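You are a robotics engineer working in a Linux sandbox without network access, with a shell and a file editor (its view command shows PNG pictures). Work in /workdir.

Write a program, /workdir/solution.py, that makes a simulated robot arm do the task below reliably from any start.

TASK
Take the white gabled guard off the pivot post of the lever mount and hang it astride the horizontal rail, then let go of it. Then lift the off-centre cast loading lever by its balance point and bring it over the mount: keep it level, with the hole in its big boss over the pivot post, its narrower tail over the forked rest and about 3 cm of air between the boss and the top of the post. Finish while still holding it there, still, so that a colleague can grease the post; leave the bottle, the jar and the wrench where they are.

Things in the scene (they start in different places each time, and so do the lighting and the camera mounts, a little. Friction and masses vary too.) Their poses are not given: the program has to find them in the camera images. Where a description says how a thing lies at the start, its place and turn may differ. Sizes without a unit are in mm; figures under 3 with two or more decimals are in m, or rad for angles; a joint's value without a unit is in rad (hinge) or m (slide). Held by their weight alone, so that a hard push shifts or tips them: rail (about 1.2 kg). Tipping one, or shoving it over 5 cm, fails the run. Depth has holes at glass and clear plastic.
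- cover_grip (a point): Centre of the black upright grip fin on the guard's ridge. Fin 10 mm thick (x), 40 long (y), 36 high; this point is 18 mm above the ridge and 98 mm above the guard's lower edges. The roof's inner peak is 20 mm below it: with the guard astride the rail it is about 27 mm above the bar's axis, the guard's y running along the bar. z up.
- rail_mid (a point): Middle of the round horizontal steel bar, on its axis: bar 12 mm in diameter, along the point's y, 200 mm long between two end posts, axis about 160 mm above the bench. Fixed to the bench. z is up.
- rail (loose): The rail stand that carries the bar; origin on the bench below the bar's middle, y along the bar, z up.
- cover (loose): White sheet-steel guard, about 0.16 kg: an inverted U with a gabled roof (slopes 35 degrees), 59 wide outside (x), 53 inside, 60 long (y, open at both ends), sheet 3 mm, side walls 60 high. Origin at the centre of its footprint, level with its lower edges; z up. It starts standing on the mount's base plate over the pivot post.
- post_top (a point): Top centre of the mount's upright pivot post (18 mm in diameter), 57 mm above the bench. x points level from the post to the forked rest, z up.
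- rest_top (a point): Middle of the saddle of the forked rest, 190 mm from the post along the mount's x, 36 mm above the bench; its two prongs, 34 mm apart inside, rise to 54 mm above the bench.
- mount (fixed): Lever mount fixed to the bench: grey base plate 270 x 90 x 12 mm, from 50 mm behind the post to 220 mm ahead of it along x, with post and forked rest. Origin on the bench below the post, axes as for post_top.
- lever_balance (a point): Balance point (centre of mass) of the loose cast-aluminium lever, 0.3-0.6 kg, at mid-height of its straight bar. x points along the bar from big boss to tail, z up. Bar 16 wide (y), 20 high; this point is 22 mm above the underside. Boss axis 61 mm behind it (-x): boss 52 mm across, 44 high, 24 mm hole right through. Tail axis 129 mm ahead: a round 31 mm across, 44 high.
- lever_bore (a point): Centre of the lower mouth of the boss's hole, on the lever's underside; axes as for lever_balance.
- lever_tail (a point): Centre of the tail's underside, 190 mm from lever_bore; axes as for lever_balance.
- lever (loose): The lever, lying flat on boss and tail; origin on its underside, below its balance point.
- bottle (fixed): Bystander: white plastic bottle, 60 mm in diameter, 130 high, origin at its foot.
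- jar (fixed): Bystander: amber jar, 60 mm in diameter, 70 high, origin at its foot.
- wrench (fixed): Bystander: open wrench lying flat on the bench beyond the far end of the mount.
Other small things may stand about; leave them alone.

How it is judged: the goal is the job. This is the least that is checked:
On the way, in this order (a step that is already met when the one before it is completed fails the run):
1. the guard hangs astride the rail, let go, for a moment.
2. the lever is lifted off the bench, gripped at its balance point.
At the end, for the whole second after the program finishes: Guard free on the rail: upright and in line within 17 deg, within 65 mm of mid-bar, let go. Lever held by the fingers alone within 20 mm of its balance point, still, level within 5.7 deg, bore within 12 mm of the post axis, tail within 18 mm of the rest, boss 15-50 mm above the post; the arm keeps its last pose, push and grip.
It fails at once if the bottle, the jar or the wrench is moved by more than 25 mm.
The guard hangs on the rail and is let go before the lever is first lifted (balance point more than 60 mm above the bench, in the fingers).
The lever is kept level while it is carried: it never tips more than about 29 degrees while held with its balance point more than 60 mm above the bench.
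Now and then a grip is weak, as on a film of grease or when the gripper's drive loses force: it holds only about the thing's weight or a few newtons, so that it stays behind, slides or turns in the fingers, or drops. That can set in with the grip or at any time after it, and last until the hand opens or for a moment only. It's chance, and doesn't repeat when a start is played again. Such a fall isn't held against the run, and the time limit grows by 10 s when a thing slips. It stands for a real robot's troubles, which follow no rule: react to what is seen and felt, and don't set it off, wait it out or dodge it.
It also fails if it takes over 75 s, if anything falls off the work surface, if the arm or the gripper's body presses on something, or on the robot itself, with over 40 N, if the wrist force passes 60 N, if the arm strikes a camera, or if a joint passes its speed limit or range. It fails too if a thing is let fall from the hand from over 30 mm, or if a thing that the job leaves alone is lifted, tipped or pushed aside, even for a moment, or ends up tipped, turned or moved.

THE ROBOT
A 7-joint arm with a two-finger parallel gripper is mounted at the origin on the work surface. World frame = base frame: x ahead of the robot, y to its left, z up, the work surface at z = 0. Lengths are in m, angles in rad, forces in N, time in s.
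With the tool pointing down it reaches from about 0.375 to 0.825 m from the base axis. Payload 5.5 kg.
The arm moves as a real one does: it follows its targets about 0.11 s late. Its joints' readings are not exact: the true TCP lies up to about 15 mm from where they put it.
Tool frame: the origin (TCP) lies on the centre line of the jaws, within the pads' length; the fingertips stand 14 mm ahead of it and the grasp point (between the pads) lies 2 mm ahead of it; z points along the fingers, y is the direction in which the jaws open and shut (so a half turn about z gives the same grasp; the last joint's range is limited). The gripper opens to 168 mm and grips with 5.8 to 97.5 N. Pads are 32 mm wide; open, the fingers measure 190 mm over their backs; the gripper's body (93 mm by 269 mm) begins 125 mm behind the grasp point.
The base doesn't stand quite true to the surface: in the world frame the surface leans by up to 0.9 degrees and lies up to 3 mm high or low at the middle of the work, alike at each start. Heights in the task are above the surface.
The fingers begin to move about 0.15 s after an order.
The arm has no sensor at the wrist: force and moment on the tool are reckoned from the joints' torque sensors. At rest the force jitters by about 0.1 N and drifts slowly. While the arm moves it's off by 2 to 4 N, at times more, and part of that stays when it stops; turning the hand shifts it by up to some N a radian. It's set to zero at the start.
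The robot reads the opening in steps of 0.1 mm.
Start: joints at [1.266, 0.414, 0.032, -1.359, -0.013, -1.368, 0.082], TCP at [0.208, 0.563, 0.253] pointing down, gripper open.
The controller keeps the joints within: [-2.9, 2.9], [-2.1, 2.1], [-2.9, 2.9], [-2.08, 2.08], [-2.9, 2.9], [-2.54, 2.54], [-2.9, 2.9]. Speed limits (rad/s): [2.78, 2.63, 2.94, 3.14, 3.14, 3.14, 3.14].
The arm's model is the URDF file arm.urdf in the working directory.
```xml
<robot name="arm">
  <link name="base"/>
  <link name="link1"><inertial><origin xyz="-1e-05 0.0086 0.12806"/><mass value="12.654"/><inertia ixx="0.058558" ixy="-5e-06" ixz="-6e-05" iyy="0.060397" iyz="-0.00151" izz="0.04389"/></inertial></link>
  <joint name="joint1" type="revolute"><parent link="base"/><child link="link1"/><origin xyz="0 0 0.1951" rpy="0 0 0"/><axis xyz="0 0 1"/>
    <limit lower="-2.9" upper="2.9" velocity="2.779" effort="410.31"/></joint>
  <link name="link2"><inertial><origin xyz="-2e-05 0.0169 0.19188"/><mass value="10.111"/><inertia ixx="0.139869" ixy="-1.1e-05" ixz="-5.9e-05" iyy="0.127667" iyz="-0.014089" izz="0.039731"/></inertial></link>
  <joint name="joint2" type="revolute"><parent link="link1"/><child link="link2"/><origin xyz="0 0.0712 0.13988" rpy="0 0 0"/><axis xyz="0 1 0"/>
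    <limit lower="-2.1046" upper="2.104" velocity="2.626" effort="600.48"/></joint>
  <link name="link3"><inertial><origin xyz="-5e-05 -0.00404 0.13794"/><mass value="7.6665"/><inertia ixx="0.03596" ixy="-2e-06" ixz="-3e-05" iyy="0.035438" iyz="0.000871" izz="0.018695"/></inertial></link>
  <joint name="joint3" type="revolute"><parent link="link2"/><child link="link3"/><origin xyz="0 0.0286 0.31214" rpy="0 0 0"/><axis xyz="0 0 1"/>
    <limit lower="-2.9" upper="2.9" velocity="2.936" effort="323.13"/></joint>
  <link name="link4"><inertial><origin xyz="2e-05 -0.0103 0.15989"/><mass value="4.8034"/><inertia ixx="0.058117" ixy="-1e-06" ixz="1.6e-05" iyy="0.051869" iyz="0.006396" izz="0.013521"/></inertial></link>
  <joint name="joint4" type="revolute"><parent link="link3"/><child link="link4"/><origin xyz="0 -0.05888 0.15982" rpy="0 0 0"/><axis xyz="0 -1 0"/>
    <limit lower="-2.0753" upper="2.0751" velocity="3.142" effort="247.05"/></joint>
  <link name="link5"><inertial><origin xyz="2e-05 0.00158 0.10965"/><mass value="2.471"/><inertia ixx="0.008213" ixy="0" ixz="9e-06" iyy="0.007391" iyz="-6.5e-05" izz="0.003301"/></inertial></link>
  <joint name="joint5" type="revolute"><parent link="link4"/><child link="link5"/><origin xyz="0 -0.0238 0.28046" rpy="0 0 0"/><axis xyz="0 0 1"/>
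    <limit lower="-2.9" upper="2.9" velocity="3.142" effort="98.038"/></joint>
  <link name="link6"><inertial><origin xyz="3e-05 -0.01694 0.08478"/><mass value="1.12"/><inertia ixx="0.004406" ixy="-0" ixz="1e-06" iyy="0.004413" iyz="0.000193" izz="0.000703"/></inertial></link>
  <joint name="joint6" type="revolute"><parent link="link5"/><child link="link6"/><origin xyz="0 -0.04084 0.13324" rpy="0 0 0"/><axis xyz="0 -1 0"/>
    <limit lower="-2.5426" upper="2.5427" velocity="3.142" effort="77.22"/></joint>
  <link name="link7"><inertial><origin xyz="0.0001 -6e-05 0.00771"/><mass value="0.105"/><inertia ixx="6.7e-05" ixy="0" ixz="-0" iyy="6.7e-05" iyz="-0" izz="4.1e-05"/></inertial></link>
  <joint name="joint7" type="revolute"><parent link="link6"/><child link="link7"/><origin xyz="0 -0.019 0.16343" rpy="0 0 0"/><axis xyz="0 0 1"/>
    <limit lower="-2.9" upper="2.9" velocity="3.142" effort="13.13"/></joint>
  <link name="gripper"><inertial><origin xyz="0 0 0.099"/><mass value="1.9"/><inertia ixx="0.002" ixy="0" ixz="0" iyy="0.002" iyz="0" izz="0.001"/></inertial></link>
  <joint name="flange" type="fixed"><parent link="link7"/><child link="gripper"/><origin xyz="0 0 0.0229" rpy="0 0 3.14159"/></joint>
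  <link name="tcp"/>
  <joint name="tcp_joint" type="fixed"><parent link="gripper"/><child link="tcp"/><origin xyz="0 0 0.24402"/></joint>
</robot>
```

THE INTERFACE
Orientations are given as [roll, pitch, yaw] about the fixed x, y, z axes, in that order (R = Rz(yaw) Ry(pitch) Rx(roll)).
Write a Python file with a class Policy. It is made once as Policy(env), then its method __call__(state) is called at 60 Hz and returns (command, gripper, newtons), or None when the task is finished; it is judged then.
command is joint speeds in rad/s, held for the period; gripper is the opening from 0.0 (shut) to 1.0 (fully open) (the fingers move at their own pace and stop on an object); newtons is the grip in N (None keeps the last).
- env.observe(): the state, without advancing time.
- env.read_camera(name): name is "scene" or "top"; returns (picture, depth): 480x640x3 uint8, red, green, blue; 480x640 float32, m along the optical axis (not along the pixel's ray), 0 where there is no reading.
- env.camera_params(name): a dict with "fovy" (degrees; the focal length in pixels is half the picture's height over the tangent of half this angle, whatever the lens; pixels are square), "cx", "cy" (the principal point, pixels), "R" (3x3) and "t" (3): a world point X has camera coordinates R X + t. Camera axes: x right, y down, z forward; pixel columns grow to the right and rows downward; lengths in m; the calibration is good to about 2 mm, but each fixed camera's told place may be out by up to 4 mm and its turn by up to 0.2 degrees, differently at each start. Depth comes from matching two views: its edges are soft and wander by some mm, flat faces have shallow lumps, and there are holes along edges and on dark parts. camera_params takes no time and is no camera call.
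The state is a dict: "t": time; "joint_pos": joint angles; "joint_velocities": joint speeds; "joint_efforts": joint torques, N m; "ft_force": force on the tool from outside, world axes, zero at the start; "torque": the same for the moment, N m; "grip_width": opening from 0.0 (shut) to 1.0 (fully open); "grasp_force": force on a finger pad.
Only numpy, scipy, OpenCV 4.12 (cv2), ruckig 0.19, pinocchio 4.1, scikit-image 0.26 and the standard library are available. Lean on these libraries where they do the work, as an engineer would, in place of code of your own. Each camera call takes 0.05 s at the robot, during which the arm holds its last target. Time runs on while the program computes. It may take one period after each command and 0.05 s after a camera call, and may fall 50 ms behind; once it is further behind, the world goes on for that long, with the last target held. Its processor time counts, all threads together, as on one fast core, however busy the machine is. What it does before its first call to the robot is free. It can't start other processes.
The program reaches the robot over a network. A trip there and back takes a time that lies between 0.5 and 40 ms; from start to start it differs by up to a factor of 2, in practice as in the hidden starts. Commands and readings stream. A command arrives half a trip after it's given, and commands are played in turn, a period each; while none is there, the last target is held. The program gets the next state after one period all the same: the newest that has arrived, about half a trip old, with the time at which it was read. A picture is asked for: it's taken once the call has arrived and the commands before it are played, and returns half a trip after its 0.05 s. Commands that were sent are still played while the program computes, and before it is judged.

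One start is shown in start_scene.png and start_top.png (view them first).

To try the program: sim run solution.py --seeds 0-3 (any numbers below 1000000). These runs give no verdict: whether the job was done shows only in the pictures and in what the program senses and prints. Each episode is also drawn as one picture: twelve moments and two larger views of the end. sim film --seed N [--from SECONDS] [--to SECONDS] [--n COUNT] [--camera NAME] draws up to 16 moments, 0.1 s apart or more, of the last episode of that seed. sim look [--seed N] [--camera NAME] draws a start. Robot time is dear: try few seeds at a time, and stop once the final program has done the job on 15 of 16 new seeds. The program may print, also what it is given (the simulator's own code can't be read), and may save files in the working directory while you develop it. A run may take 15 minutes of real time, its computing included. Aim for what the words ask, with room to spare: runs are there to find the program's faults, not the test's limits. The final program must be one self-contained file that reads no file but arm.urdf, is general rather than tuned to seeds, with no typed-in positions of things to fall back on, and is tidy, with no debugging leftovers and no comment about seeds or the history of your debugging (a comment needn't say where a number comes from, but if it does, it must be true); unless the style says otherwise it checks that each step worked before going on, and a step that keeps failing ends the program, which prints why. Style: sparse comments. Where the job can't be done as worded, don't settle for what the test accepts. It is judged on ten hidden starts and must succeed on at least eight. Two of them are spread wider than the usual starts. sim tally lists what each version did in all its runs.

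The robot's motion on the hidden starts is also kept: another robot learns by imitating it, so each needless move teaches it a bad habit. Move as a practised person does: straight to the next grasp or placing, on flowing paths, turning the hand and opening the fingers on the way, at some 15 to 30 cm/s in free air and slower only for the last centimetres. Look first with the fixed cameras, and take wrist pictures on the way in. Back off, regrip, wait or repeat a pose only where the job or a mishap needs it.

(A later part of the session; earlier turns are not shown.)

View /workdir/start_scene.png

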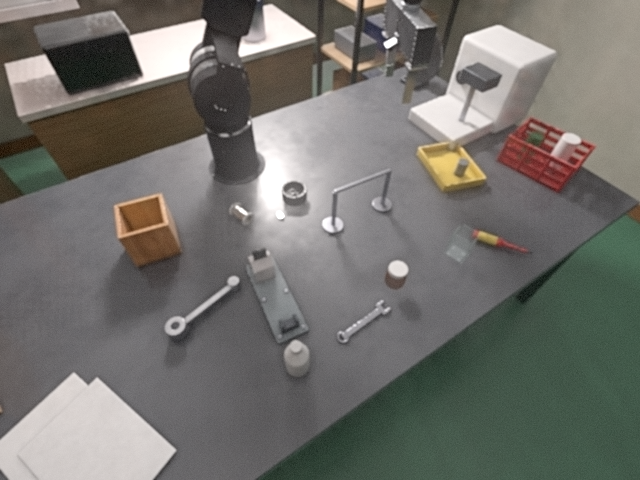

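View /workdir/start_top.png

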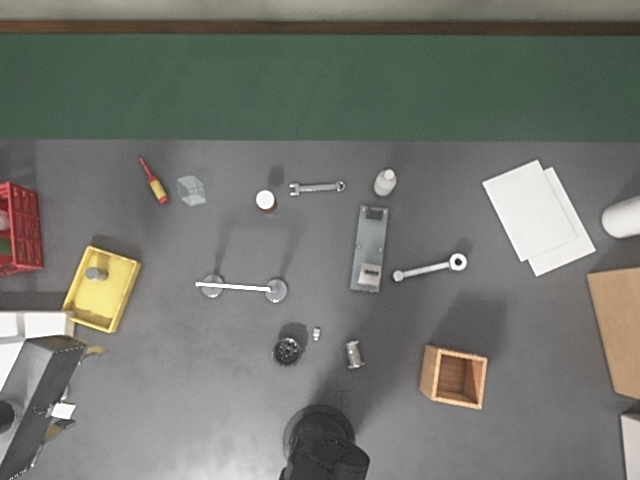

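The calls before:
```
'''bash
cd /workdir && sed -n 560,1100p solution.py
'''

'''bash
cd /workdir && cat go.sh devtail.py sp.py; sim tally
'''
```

```text
class Policy:
    def __init__(self, env):
        self.arm = Arm()
        self.guard = Thing("guard", guard_shape, (-0.03, -0.03, -0.098), (0.03, 0.03, 0.018), GUARD_EDGES)
        self.lever = Thing("lever", lever_shape, (-0.087, -0.026, -0.022), (0.145, 0.026, 0.022),
                           LEVER_EDGES, LEVER_ROUNDS)
        self.mount = Thing("mount", mount_shape, (-0.05, -0.045, 0), (0.22, 0.045, 0.057), MOUNT_EDGES)
        self.rail = Thing("rail", rail_shape, (-0.035, -0.135, -0.16), (0.035, 0.135, 0.01), RAIL_EDGES)
        self.things = (self.guard, self.lever, self.mount, self.rail)
        turns = np.radians(np.arange(0, 360, 7.5))
        self.templates = {
            self.mount: Template(covered_mount_shape, 0, 0.003, 0.025, 0.01, turns),
            self.lever: Template(lever_shape, 0.022, 0.01, 0.06, 0.01, turns),
            self.guard: Template(guard_shape, 0.11, 0.06, 0.13, 0.01, turns[:24]),
        }
        self.env = env
        self.cameras = self.scene = self.top = None
        self.state = env.observe()
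        self.q = np.array(self.state["joint_pos"])
        self.home = self.arm.forward(self.q)
        self.opening, self.force = STROKE, FIRM
        self.target, self.astray = self.guard, False
        self.held = self.grip = self.width = self.clutter = self.clutter_points = None
        self.script = self.job()

    def __call__(self, state):
        self.state = state
        try:
            speeds = next(self.script)
        except StopIteration:
            return None
        except Failure as why:
            print(f"Stopped: {why}.")
            return None
        return speeds, self.opening / STROKE, self.force

    # Seeing

    def survey(self):
        self.cameras = self.scene, self.top = Camera(self.env, "scene"), Camera(self.env, "top")
        for camera in self.cameras:
            camera.shoot()
        for camera in self.cameras:
            camera.level()
        self.arm.base = pose(MIDDLE, -(self.scene.lean + self.top.lean) / 2) @ pose(-MIDDLE)
        oblique, above = (camera.points() for camera in self.cameras)
        crisp = np.vstack([camera.points(crisp=True) for camera in self.cameras])
        heights = height_map(np.vstack([above, crisp]))
        for thing in (self.mount, self.lever):
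            thing.pose = self.templates[thing].find(heights, thing.name, (0, 0), 0.3, 0.9)
        self.rail.pose = find_rail(np.vstack([oblique, above]), crisp)
        guess = self.templates[self.guard].find(heights, "guard", self.mount.pose[:2, 3], 0, 0.04)

        # The guard is nearly square, so its black fin decides between two headings.
        guesses = [fit(guard_shape, above[above[:, 2] > 0.03], T, SLIDE) for T in (guess, guess @ QUARTER_TURN)]
        self.guard.pose = max(guesses, key=self.top.fin_contrast)
        shifts = []
        for thing in (self.guard, self.mount, self.lever):
            views = []
            for camera in (self.top, self.scene):
                T = fit(thing.shape, self.points_of(thing, camera), thing.pose, SLIDE, count=700)
                thing.pose = camera.align(thing, T, NUDGE if thing is not self.guard else (0.006, 0.006, 0, 0, 0, 0.15))
                views.append(thing.pose[:3, 3])
            shifts.append(views[1] - views[0])
        self.top.origin += np.mean(shifts, axis=0)
        self.measure_rail()

        clutter = crisp[(crisp[:, 2] > 0.012) & (crisp[:, 2] < 0.35)]
        clutter = clutter[box(local(self.hand(), clutter), (0, 0, -0.1), (0.2, 0.34, 0.3)) > 0]
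        for thing in self.things:
            clutter = thing.without(clutter, 0.018)
        self.clutter_points = cKDTree(clutter)
        crowded = self.clutter_points.query(clutter, [9], distance_upper_bound=0.012)[0][:, 0] < 1
        self.clutter = height_map(clutter[crowded])

    def measure_rail(self):
        points = np.vstack([self.points_of(self.rail, camera) for camera in self.cameras])
        T = fit(rail_shape, points[points[:, 2] > 0.03], self.rail.pose, SLIDE)
        self.rail.pose = self.scene.align(self.rail, T, NUDGE)

    def points_of(self, thing, camera, T=None):
        """Points around a thing, less those on the hand and on its neighbours."""
        T = thing.pose if T is None else T
        points = camera.points(apply(T, thing.hull.mean(0)), 0.17)
        points = points[thing.shape(local(T, points)) < 0.04]
        finger = mirrored(local(self.hand(), points)) - (0, self.gap() / 2, 0)
        points = points[box(finger, (0, 0.012, -0.055), (0.046, 0.03, 0.15)) > 0]
        for other in self.things:
            if other is not thing and other is not self.held:
                points = other.without(points, 0.008)
        return points

    def hand(self):
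        return self.arm.forward(self.state["joint_pos"])

    def look(self):
        """Take a picture and, if it shows the housing well, correct the arm's place by it."""
        self.scene.shoot()
        self.state = self.env.observe()
        expected = self.hand() @ pose(-HOUSING_TOP * UP)
        points = self.scene.points(expected[:3, 3], 0.15, step=2)
        points = points[abs(local(expected, points)[:, 2]) < 0.085]
        seen = fit(housing_shape, points, expected, (0.01, 0.01, 0.01, 0, 0, 0), reach=0.025, count=800)
        if (abs(housing_shape(local(seen, points))) < 0.005).sum() > 300:
            self.arm.base = seen @ np.linalg.inv(expected) @ self.arm.base

    def confirm(self, thing, spread=SLIDE):
        """Whether the last picture shows the thing about where it should be; if so, refine its pose."""
        T = fit(thing.shape, self.points_of(thing, self.scene), thing.pose, spread, count=500)
        T = self.scene.align(thing, T, NUDGE)
        if self.scene.support(thing, T) < 0.03 or np.linalg.norm(difference(thing.pose, T)[:3]) > 0.025:
            return False
        thing.pose = T
        return True

    def locate(self, thing):
        """Find a fallen thing, however it lies, in the last pictures of both cameras."""
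        def loose(points):
            points = points[(points[:, 2] > 0.012) & (points[:, 2] < 0.215) & (np.hypot(*points.T[:2]) > 0.25)]
            for other in self.things:
                if other is not thing:
                    points = other.without(points, 0.012)
            return points[self.clutter_points.query(points, distance_upper_bound=0.012)[0] > 1]

        crisp = loose(np.vstack([camera.points(crisp=True) for camera in self.cameras]))
        density = cv2.GaussianBlur(count_map(crisp), (0, 0), 5)
        densest = GRID_ORIGIN + CELL * np.array(np.unravel_index(density.argmax(), GRID_SHAPE))
        size = np.ptp(thing.hull, axis=0).max()
        crisp = crisp[np.linalg.norm(crisp[:, :2] - densest, axis=1) < 0.85 * size]
        if len(crisp) < 120:
            return None
        centre = crisp.mean(0)
        points = loose(np.vstack([camera.points(centre, size) for camera in self.cameras]))
        points = points[cKDTree(crisp).query(points)[0] < 0.015]

        def score(T):
            explained = np.exp(-(thing.shape(local(T, points)) / 0.005) ** 2).mean()
            return explained + np.mean([0.5 * c.support(thing, T) + 0.3 * (thing is self.guard) * c.fin_contrast(T)
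                                        for c in self.cameras])

        if thing is self.guard:
            lies, yaws = [(0, 0, 0), (np.pi / 2, 0, 0), (0, 1.97, 0)], np.radians(np.arange(0, 360, 45))
        else:
            axis = np.linalg.svd(crisp[:, :2] - centre[:2], full_matrices=False)[2][0]
            lies, yaws = [(0, 0, 0), (np.pi / 2, 0, 0)], np.arctan2(axis[1], axis[0]) + np.array([0, np.pi])
        found = []
        for lie in lies:
            for yaw in yaws:
                T = pose(rotvec=yaw * UP) @ pose(rotvec=lie)
                hull = apply(T, thing.hull)
                T[:3, 3] = *(centre - hull.mean(0))[:2], max(np.percentile(crisp[:, 2], 98) - hull[:, 2].max(),
                                                             -hull[:, 2].min())
                found.append(fit(thing.shape, points, T, FREE, reach=0.05, count=250))
        T = max((fit(thing.shape, points, T, FREE) for T in sorted(found, key=score)[-3:]), key=score)
        if score(T) < 0.65:
            return None
        # The lever's two faces look alike, so the upper one is taken as its top.
        if thing is self.lever and T[2, 2] < 0:
            T = T @ pose(rotvec=(np.pi, 0, 0))
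        flat = thing.resting(pose(T[:3, 3], heading(T) * UP))
        if abs(T[2, 3] - flat[2, 3]) < 0.006 and tilt(T) < 0.25 and abs(T[2, 0]) < 0.04 + 0.2 * (thing is self.guard):
            T = flat
        return self.scene.align(thing, T, NUDGE) if tilt(T) < 0.4 else T

    def hanging(self):
        off = between(self.rail.pose, self.guard.pose)
        near = (abs(off[:3, 3] - HANG_HEIGHT * UP) < (0.015, 0.055, 0.012)).all()
        return near and tilt(off) < 0.27 and abs(off[0, 0]) > np.cos(0.27)

    def obstacles(self, margin, but=None):
        known = [apply(t.pose, t.skin) for t in self.things if t is not self.held and t is not but]
        return widen(np.maximum(self.clutter, height_map(np.vstack(known))), margin)

    # Moving

    def gap(self):
        return self.state["grip_width"] * STROKE

    def body(self):
        points = hand_points(self.width if self.held else self.opening)
        return np.vstack([points, apply(self.grip, self.held.hull)]) if self.held else points

    def follow(self, path, wary=True, landing=False):
        """Play a joint path. It halts on a knock, a drop or, if wary, a grip that has lost its force.

        A landing ends with a soft grip, so that a thing which touches early slides instead of pressing.
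        """
        if path is None:
            raise Failure(f"the arm cannot reach with the {self.target.name}")
        tick, rate, weak, trouble = 0.0, 1.0, False, None
        calm = np.array(self.state["ft_force"])
        while tick < len(path) - 1 or weak or trouble:
            if landing and tick > len(path) - 0.55 / DT:
                self.force = SOFT
            weak = self.held and wary and self.force == FIRM and self.state["grasp_force"] < 0.8 * FIRM
            if self.held and self.gap() < self.width - 0.003:
                trouble = f"the {self.held.name} slipped out"
            calm += 0.03 * (self.state["ft_force"] - calm)
            if np.linalg.norm(self.state["ft_force"] - calm) > 28:
                trouble = "the hand met something"
            rate = min(1.0, rate + (-0.125 if weak or trouble else 0.08))
            if rate <= 0:
                raise Mishap(trouble or f"the grip on the {self.held.name} is weak")
            tick = min(tick + rate, len(path) - 1)
            i = min(int(tick), len(path) - 2)
            q = path[i] + (tick - i) * (path[i + 1] - path[i])
            speeds, self.q = (q - self.q) / DT, q
            yield speeds

    def wait(self, seconds):
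        yield from self.follow(np.tile(self.q, (round(seconds / DT) + 1, 1)))

    def glide(self, goal, speed=0.1):
        yield from self.follow(self.arm.line(self.q, goal, speed))

    def route(self, goal):
        return self.arm.arch(self.q, goal, self.body(), self.obstacles(0.02))

    def travel(self, goal):
        yield from self.follow(self.route(goal))

    def easiest(self, thing, plans, opening):
        """Of (grasp, next pose) pairs, the clear and reachable one that turns the joints least."""
        heights, hand = self.obstacles(0.005, but=thing), hand_points(opening)
        padded_housing = hand[hand[:, 2] < -0.12] * (1.3, 1.07, 0.95)
        hand = np.vstack([hand, padded_housing])
        options = []
        for plan in plans:
            points = apply(plan[0], hand)
            postures = [self.arm.posture(T) for T in plan]
            if (points[:, 2] > heights[cells(points)]).all() and all(q is not None for q in postures):
                effort = abs(np.diff([self.q, *postures], axis=0)) @ (1, 1, 3, 1, 1, 1, 1)
                options.append((effort.sum(), plan))
        return min(options, key=lambda option: option[0])[1] if options else None

    def free_places(self, thing, T, body, step=0.02):
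        """Copies of a pose, nearest first, at which the thing and the hand's body have room on the bench."""
        heights = self.obstacles(0.025, but=thing)
        places = lattice((0.3, -0.5, 0), (0.7, 0.5, 0), step)
        places = places[abs(np.linalg.norm(places, axis=1) - 0.55) < 0.12]
        shifts = (places - T[:3, 3]) * (1, 1, 0)
        shifts = shifts[np.argsort(np.linalg.norm(shifts, axis=1))]
        hull = apply(T, thing.hull)
        # The wrench, too flat to show in the depth, lies beyond the far end of the mount.
        shifts = shifts[hull[:, 0].max() + shifts[:, 0] < apply(self.mount.pose, (0.2, 0, 0))[0]]
        points = np.vstack([hull, body])[::2]
        clear = (heights[cells(points + shifts[:, None])] < points[:, 2] + 0.003).all(1)
        return [pose(shift) @ T for shift in shifts[clear]]

    # Grasping

    def approach(self, grasp, opening):
        self.opening = opening
        step = difference(self.arm.forward(self.q), grasp)
        if np.linalg.norm(step[:3]) > 0.012 or np.linalg.norm(step[3:]) > 0.2:
            yield from self.travel(raised(grasp, HOVER))
            self.look()

    def seize(self, thing, grasp, width):
        step = difference(self.arm.forward(self.q), self.arm.eased(grasp))
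        if abs(step[:3]).max() > 0.004 or abs(step[3:]).max() > 0.1:
            yield from self.glide(grasp)
        self.opening, self.force = 0.0, FIRM
        tolerance = max(0.003, 0.1 * width)
        for _ in range(60):
            yield np.zeros(7)
            if self.state["grasp_force"] > 0.9 * FIRM and self.gap() < width + tolerance:
                break
        if abs(self.gap() - width) > tolerance:
            self.astray = True
            raise Mishap(f"the fingers did not close squarely on the {thing.name}")
        # The jaws centre the thing and turn it square to themselves.
        grip = between(self.hand(), thing.pose)
        across = grip[:3, np.argmax(abs(grip[1, :3]))]
        grip = pose(rotvec=np.cross(across, (0, np.sign(across[1]), 0))) @ grip
        grip[1, 3] = 0
        self.held, self.width, self.grip = thing, self.gap(), grip

    def release(self):
        self.opening = max(self.gap(), 0.015) + LET_GO
        self.held = None
        for _ in range(40):
            yield np.zeros(7)
            if self.gap() > self.opening - 0.022:
                break

    def put(self, place, wary=True):
        thing = self.held
        goal = raised(place, 0.002) @ np.linalg.inv(self.grip)
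        yield from self.follow(self.route(goal), wary, landing=True)
        thing.pose = place
        yield from self.release()
        if tilt(goal) < np.pi - 0.5:
            yield from self.glide(goal @ BACK_OFF, 0.15)

    # The job

    def job(self):
        try:
            self.survey()
        except Failure:
            self.survey()
        mishaps = 0
        while True:
            try:
                if mishaps:
                    yield from self.recover()
                if not self.hanging():
                    self.target = self.guard
                    yield from self.hang_guard()
                self.target = self.lever
                yield from self.present_lever()
                return
            except Mishap as what:
                mishaps += 1
                print(f"At {self.state['t']:.1f} s {what}.")
                if mishaps > MISHAPS:
                    raise Failure(f"{mishaps} tries went wrong, the last because {what}")

    def hang_guard(self):
        guard = self.guard
        for _ in range(3):
            if tilt(guard.pose) > 0.5:
                yield from self.right_guard()
        if tilt(guard.pose) > 0.5:
            raise Failure("the fallen guard will not stand up")
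        hung = raised(self.rail.pose, HANG_HEIGHT)
        grips = [QUARTER_TURN @ turn @ FROM_ABOVE for turn in (np.eye(4), HALF_TURN)]
        plan = self.easiest(guard, [(guard.pose @ g, hung @ h) for g in grips for h in grips], 0.05)
        if plan is None:
            raise Failure("the guard's fin cannot be reached")
        grasp, place = plan
        yield from self.approach(grasp, 0.05)
        yield from self.seize(guard, grasp, FIN_WIDTH)
        yield from self.travel(raised(place, 0.1))

        self.look()
        expected = self.hand() @ self.grip
        seen = fit(guard_shape, self.points_of(guard, self.scene, expected), expected,
                   (0.005, 0.01, 0.01, 0.1, 0, 0), reach=0.03, count=500)
        slip = difference(expected, seen)
        if self.scene.support(guard, seen) < -0.2 or abs(slip[3]) > 0.3:
            raise Mishap("the guard has turned in the fingers")
        place = raised(place, 0.006 + max(0, -slip[2]) + 0.03 * max(0, abs(slip[3]) - 0.08))
        yield from self.follow(self.arm.line(self.q, place, 0.15), landing=True)
        guard.pose = hung
        yield from self.release()

    def present_lever(self):
        lever = self.lever
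        if tilt(lever.pose) > 0.45:
            raise Failure("the lever lies on its side and cannot be lifted level")
        goal = self.mount.pose @ pose(HOLD_POINT)
        grips = (FROM_ABOVE, HALF_TURN @ FROM_ABOVE)
        for opening in (0.05, 0.03):
            plan = self.easiest(lever, [(lever.pose @ g, goal @ g) for g in grips], opening)
            if plan is not None:
                break
        else:
            raise Failure("the lever's balance point cannot be reached")
        grasp = plan[0]
        yield from self.approach(grasp, opening)
        if not (self.confirm(self.guard, (0.01, 0.02, 0.005, 0, 0.1, 0.1)) and self.hanging()):
            self.target = self.guard
            raise Mishap("the guard is not seen on the rail")
        yield from self.seize(lever, grasp, BAR_WIDTH)
        self.mount.pose = self.scene.align(self.mount, self.mount.pose, (0.003, 0.003, 0, 0, 0, 0.015))
        goal, seated = self.mount.pose @ pose(HOLD_POINT), self.grip
        place = goal @ np.linalg.inv(seated)

        way = (place - grasp)[:3, 3] * (1, 1, 0)
        yield from self.travel(pose(-way * 0.015 / max(0.015, np.linalg.norm(way))) @ place)
        self.measure_lever(seated)
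        for _ in range(3):
            yield from self.glide(goal @ np.linalg.inv(self.grip), 0.06)
            yield from self.wait(0.2)
            self.measure_lever(seated)
            off = between(goal, self.hand() @ self.grip)
            ends = np.array([(-0.061, 0, 0), (0.129, 0, 0)])
            bore, tail = np.linalg.norm(apply(off, ends) - ends, axis=1)
            if bore < 0.005 and tail < 0.008:
                yield from self.wait(0.05)
                print(f"Done: the bore is seen {1000 * bore:.0f} mm off its place, the tail {1000 * tail:.0f} mm.")
                return
        raise Mishap("the lever does not stay put in the fingers")

    def measure_lever(self, seated):
        """Update where the lever sits in the fingers, starting from how it was seated when gripped."""
        self.look()
        hand = self.hand()
        square = hand @ seated
        points = self.points_of(self.lever, self.scene, square)
        slip = difference(square, fit(lever_shape, points, square, (0.01, 0.005, 0.01, 0, 0.1, 0), 0.025, 400))
        # Slips no larger than the depth's own errors are discounted.
        slip *= slip ** 2 / (slip ** 2 + np.array([0.01, 0.01, 0.006, 1, 0.09, 1]) ** 2)
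        T = self.scene.align(self.lever, moved(square, slip), (0.01, 0.003, 0, 0, 0.06, 0.01))
        slip = difference(square, T)
        if abs(slip[4]) < 0.055:
            T = self.scene.align(self.lever, moved(square, slip * (1, 0, 1, 0, 0, 0)), (0.005, 0.003, 0, 0, 0, 0.01))
        if self.scene.support(self.lever, T) < -0.2 or (abs(slip[[0, 2, 4]]) > (0.014, 0.01, 0.15)).any():
            raise Mishap("the lever has shifted in the fingers")
        self.grip = between(hand, T)

    # Mending mishaps

    def recover(self):
        """Put down what is still held, then find out how it lies."""
        thing = self.target
        if self.held and self.gap() > self.width - 0.003:
            yield from self.put(self.refuge(), wary=False)
        else:
            if self.held and np.linalg.norm((self.hand() @ self.grip - thing.pose)[:2, 3]) > 0.04:
                self.astray = True
            yield from self.release()
            yield from self.wait(0.3)
        yield from self.find_again(thing)

    def find_again(self, thing):
        if not self.astray:
            self.look()
        if self.astray or not self.confirm(thing):
            self.astray = False
            yield from self.search(thing)

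    def refuge(self):
        """The nearest place where the held thing can be let go."""
        thing, hand = self.held, self.arm.forward(self.q)
        now = hand @ self.grip
        places = [thing.pose]
        if tilt(now) < 0.3:
            level = thing.resting(pose(now[:3, 3], heading(now) * UP))
            body = apply(level @ np.linalg.inv(self.grip), hand_points(self.width + LET_GO))
            places += self.free_places(thing, level, body)[:1]
            if thing is self.guard:
                places += [raised(self.rail.pose, HANG_HEIGHT + 0.004) @ turn for turn in (np.eye(4), HALF_TURN)]
        return min(places, key=lambda T: np.hypot(*(T - now)[:2, 3]) + 0.2 * np.linalg.norm(difference(now, T)[3:]))

    def search(self, thing):
        """Move the arm out of both cameras' way and look for the thing."""
        hand = self.arm.forward(self.q)
        azimuth, limit = (np.arctan2(T[1, 3], T[0, 3]) for T in (hand, self.home))
        for aside in np.unique([min(azimuth + 0.85, limit), limit]):
            lookout = raised(pose(rotvec=(aside - limit) * UP) @ self.home, 0.03)
            wrist_turn = self.q[6] if tilt(hand) > np.pi - 0.4 else 0
            yield from self.travel(lookout @ pose(rotvec=np.clip(wrist_turn, -2.5, 2.5) * UP))
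            for camera in self.cameras:
                camera.shoot()
            found = self.locate(thing)
            if found is not None:
                thing.pose = found
                self.measure_rail()
                return
        raise Failure(f"the {thing.name} is lost")

    def turning_plan(self, grips, ends, accept=lambda place: True):
        """A passable (grasp, new pose) for the fallen guard from these grips and new attitudes, or None."""
        guard, options = self.guard, []
        hand = hand_points(GUARD_WIDTH + LET_GO)
        for G in grips:
            if self.easiest(guard, [(guard.pose @ G,)], self.opening) is None:
                continue
            first = self.arm.posture(guard.pose @ G)
            for end in ends:
                for place in self.free_places(guard, end, apply(end @ G, hand), 0.04)[:40:8]:
                    second = self.arm.posture(place @ G)
                    if second is not None and self.arm.posture(place @ G @ BACK_OFF) is not None:
                        options.append((abs(first - self.q).sum() + abs(second - first).sum(), first, G, place))
        heights = self.obstacles(0.02, but=guard)
        for _, first, G, place in sorted(options, key=lambda option: option[0]):
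            body = np.vstack([hand, local(G, guard.hull)])
            if accept(place) and self.arm.arch(first, place @ G, body, heights) is not None:
                if self.route(raised(guard.pose @ G, HOVER)) is not None:
                    return guard.pose @ G, place
        return None

    def right_guard(self):
        """Take a fallen guard across its body and stand it up, or first lay it where that is possible."""
        guard, lying = self.guard, self.guard.pose
        jaw = np.eye(3)[np.argmin(abs(lying[2, :2]))]
        down = np.cross(jaw, UP) * -np.sign(np.cross(jaw, UP) @ lying[2, :3])
        fallen = np.arctan2(-down @ lying[2, :3], lying[2, 2])

        def grips(leans):
            for lean in leans:
                z = np.sin(lean) * down - np.cos(lean) * UP
                G = pose((-0.055 if jaw[0] else -0.03) * UP - 0.009 * down - 0.002 * z)
                G[:3, :3] = np.c_[np.cross(jaw, z), jaw, z]
                yield from (G, G @ HALF_TURN)

        def roomy(place):
            return all(self.easiest(guard, [(pose(shift) @ place @ G,) for G in grips([fallen / 2])], 0.11)
                       for shift in ((0.02, 0, 0), (-0.02, 0, 0), (0, 0.02, 0), (0, -0.02, 0)))

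        turns = [pose(lying[:3, 3], yaw * UP) for yaw in np.radians(np.arange(0, 360, 30))]
        standing = [guard.resting(T) for T in turns]
        turned = [guard.resting(T @ pose(-lying[:3, 3]) @ lying) for T in turns]
        for opening in (0.09, 0.074):
            self.opening = opening
            halfway, downward = grips(fallen / 2 + 0.18 * np.arange(-1, 2)), grips(fallen + 0.35 * np.arange(-2, 3))
            plan = self.turning_plan(halfway, standing) or self.turning_plan(downward, turned, roomy)
            if plan:
                break
        else:
            raise Failure("the fallen guard cannot be reached")
        grasp, place = plan
        yield from self.approach(grasp, opening)
        yield from self.seize(guard, grasp, GUARD_WIDTH)
        yield from self.put(raised(place, 0.003))
        guard.pose = guard.resting(guard.pose)
        yield from self.find_again(guard)
```

```text
cat solution.py devtail.py $2 > dev.py; sim run dev.py --seeds $1


import pickle, hashlib, time
_P=Policy
class Policy(_P):
    def __init__(s,env):
        s.rec={'log':[],'shots':[]}
        super().__init__(env); s.dummy=0
        s.rec['params']={c:env.camera_params(c) for c in('top','scene')}
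    def snap(s,tag):
        s.rec['shots'].append(dict(tag=tag,t=s.state['t'],state=s.state,hand=s.hand(),base=s.arm.base.copy(),held=s.held and s.held.name,grip=s.grip,clutter=s.clutter,
            poses={t.name:t.pose for t in s.things},cams={c.name:{k:(v.copy() if k=='origin' else v) for k,v in vars(c).items() if k!='env'} for c in(s.scene,s.top)}))
    def survey(s):
        super().survey(); s.snap('survey')
    def look(s,*a,**k):
        b=s.arm.base; r=super().look(*a,**k); s.snap('look')
        return r
    def measure_lever(s,a):
        try: super().measure_lever(a)
        finally: s.snap('lever')
        T=between(s.mount.pose,s.hand()@s.grip)
        print(f"t={s.state['t']:.1f} bore",(apply(T,(-.061,0,-.022))*1e3-(0,0,57)).round(1),'tail',(apply(T,(.129,0,-.022))[:2]*1e3-(190,0)).round(1),'grip',(s.grip[:3,3]*1e3).round(1),'tilt',np.degrees(tilt(T)).round(1))
    def seize(s,th,g,w):
        try: yield from super().seize(th,g,w)
        finally:
            if w>.017: print(f"t={s.state['t']:.1f} seize {s.gap()*1e3:.1f} tilt {180-np.degrees(tilt(g)):.0f}")
    def locate(s,th):
        r=super().locate(th); old=th.pose
        if r is not None: th.pose=r; print('found',th.name,r[:3,3].round(3),np.degrees(tilt(r)).round())
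        s.snap('locate'); th.pose=old; return r
    def __call__(s,st):
        try: r=super().__call__(st)
        except Exception:
            import traceback; print(traceback.format_exc()); r=None
        s.rec['log'].append((st,s.q.copy(),s.opening,s.held and s.held.name,s.arm.forward(s.q)[:3,3]))
        if st['t']>62: r=None; print('DEV timeout')
        if r is None:
            h=hashlib.md5(np.asarray(s.rec['params']['top']['t']).tobytes()).hexdigest()[:6]
            print('id',h); pickle.dump(s.rec,open(f'/workdir/data/run_{h}.pkl','wb'))
        return r
import sys,pickle,numpy as np,cv2,glob
from solution import Arm
A=Arm(); rows=[]
for f in sys.argv[1:]:
    L=pickle.load(open(f,'rb'))['log']; t=np.array([l[0]['t'] for l in L]); P=np.array([A.forward(l[0]['joint_pos'])[:3,3] for l in L]); w=np.array([l[0]['grip_width'] for l in L])
    v=np.linalg.norm(P[6:]-P[:-6],axis=1)/(t[6:]-t[:-6]); im=np.full((260,1700,3),255,np.uint8)
    for y in(.1,.2,.3): cv2.line(im,(0,int(250-y*650)),(1700,int(250-y*650)),(210,210,210))
    for tt,yy,c in((t[3:-3],v,(0,0,255)),(t,P[:,2],(255,0,0)),(t,w*.168,(0,150,0))): cv2.polylines(im,[np.c_[tt*80,250-yy*650].astype(np.int32)],False,c)
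    rows.append(im)
cv2.imwrite('pics/d.png',np.vstack(rows))
versions 1-7: 50 runs
version 8, dev.py: 3 runs, on seeds 53-55; peak wrist force 9 N, highest fall 3 mm, largest shift of a thing to be left alone 0 mm
version 9, dev.py: 6 runs, on seeds 56-61; peak wrist force 22 N, highest fall 147 mm, largest shift of a thing to be left alone 0 mm
version 10, dev.py: 4 runs, on seeds 62-65; peak wrist force 9 N, highest fall 63 mm, largest shift of a thing to be left alone 0 mm
version 11, dev.py: 4 runs, on seeds 56-59; peak wrist force 69 N, highest fall 147 mm, largest shift of a thing to be left alone 0 mm
version 12, dev.py: 1 runs, on seeds 62; peak wrist force 8 N, highest fall 47 mm, largest shift of a thing to be left alone 0 mm
version 13, dev.py: 1 runs, on seeds 65; peak wrist force 8 N, highest fall 20 mm, largest shift of a thing to be left alone 0 mm
version 14, dev.py: 1 runs, on seeds 62; peak wrist force 9 N, highest fall 61 mm, largest shift of a thing to be left alone 0 mm
version 15, dev.py: 1 runs, on seeds 65; peak wrist force 8 N, highest fall 15 mm, largest shift of a thing to be left alone 0 mm
version 16, dev.py: 1 runs, on seeds 59; peak wrist force 22 N, highest fall 130 mm, largest shift of a thing to be left alone 0 mm
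version 17, dev.py: 1 runs, on seeds 62; peak wrist force 29 N, highest fall 55 mm, largest shift of a thing to be left alone 0 mm
version 18, dev.py: 1 runs, on seeds 70; peak wrist force 9 N, highest fall 0 mm, largest shift of a thing to be left alone 0 mm
version 19, dev.py: 1 runs, on seeds 71; peak wrist force 7 N, highest fall 2 mm, largest shift of a thing to be left alone 0 mm
The program as it stands hasn't run.
```

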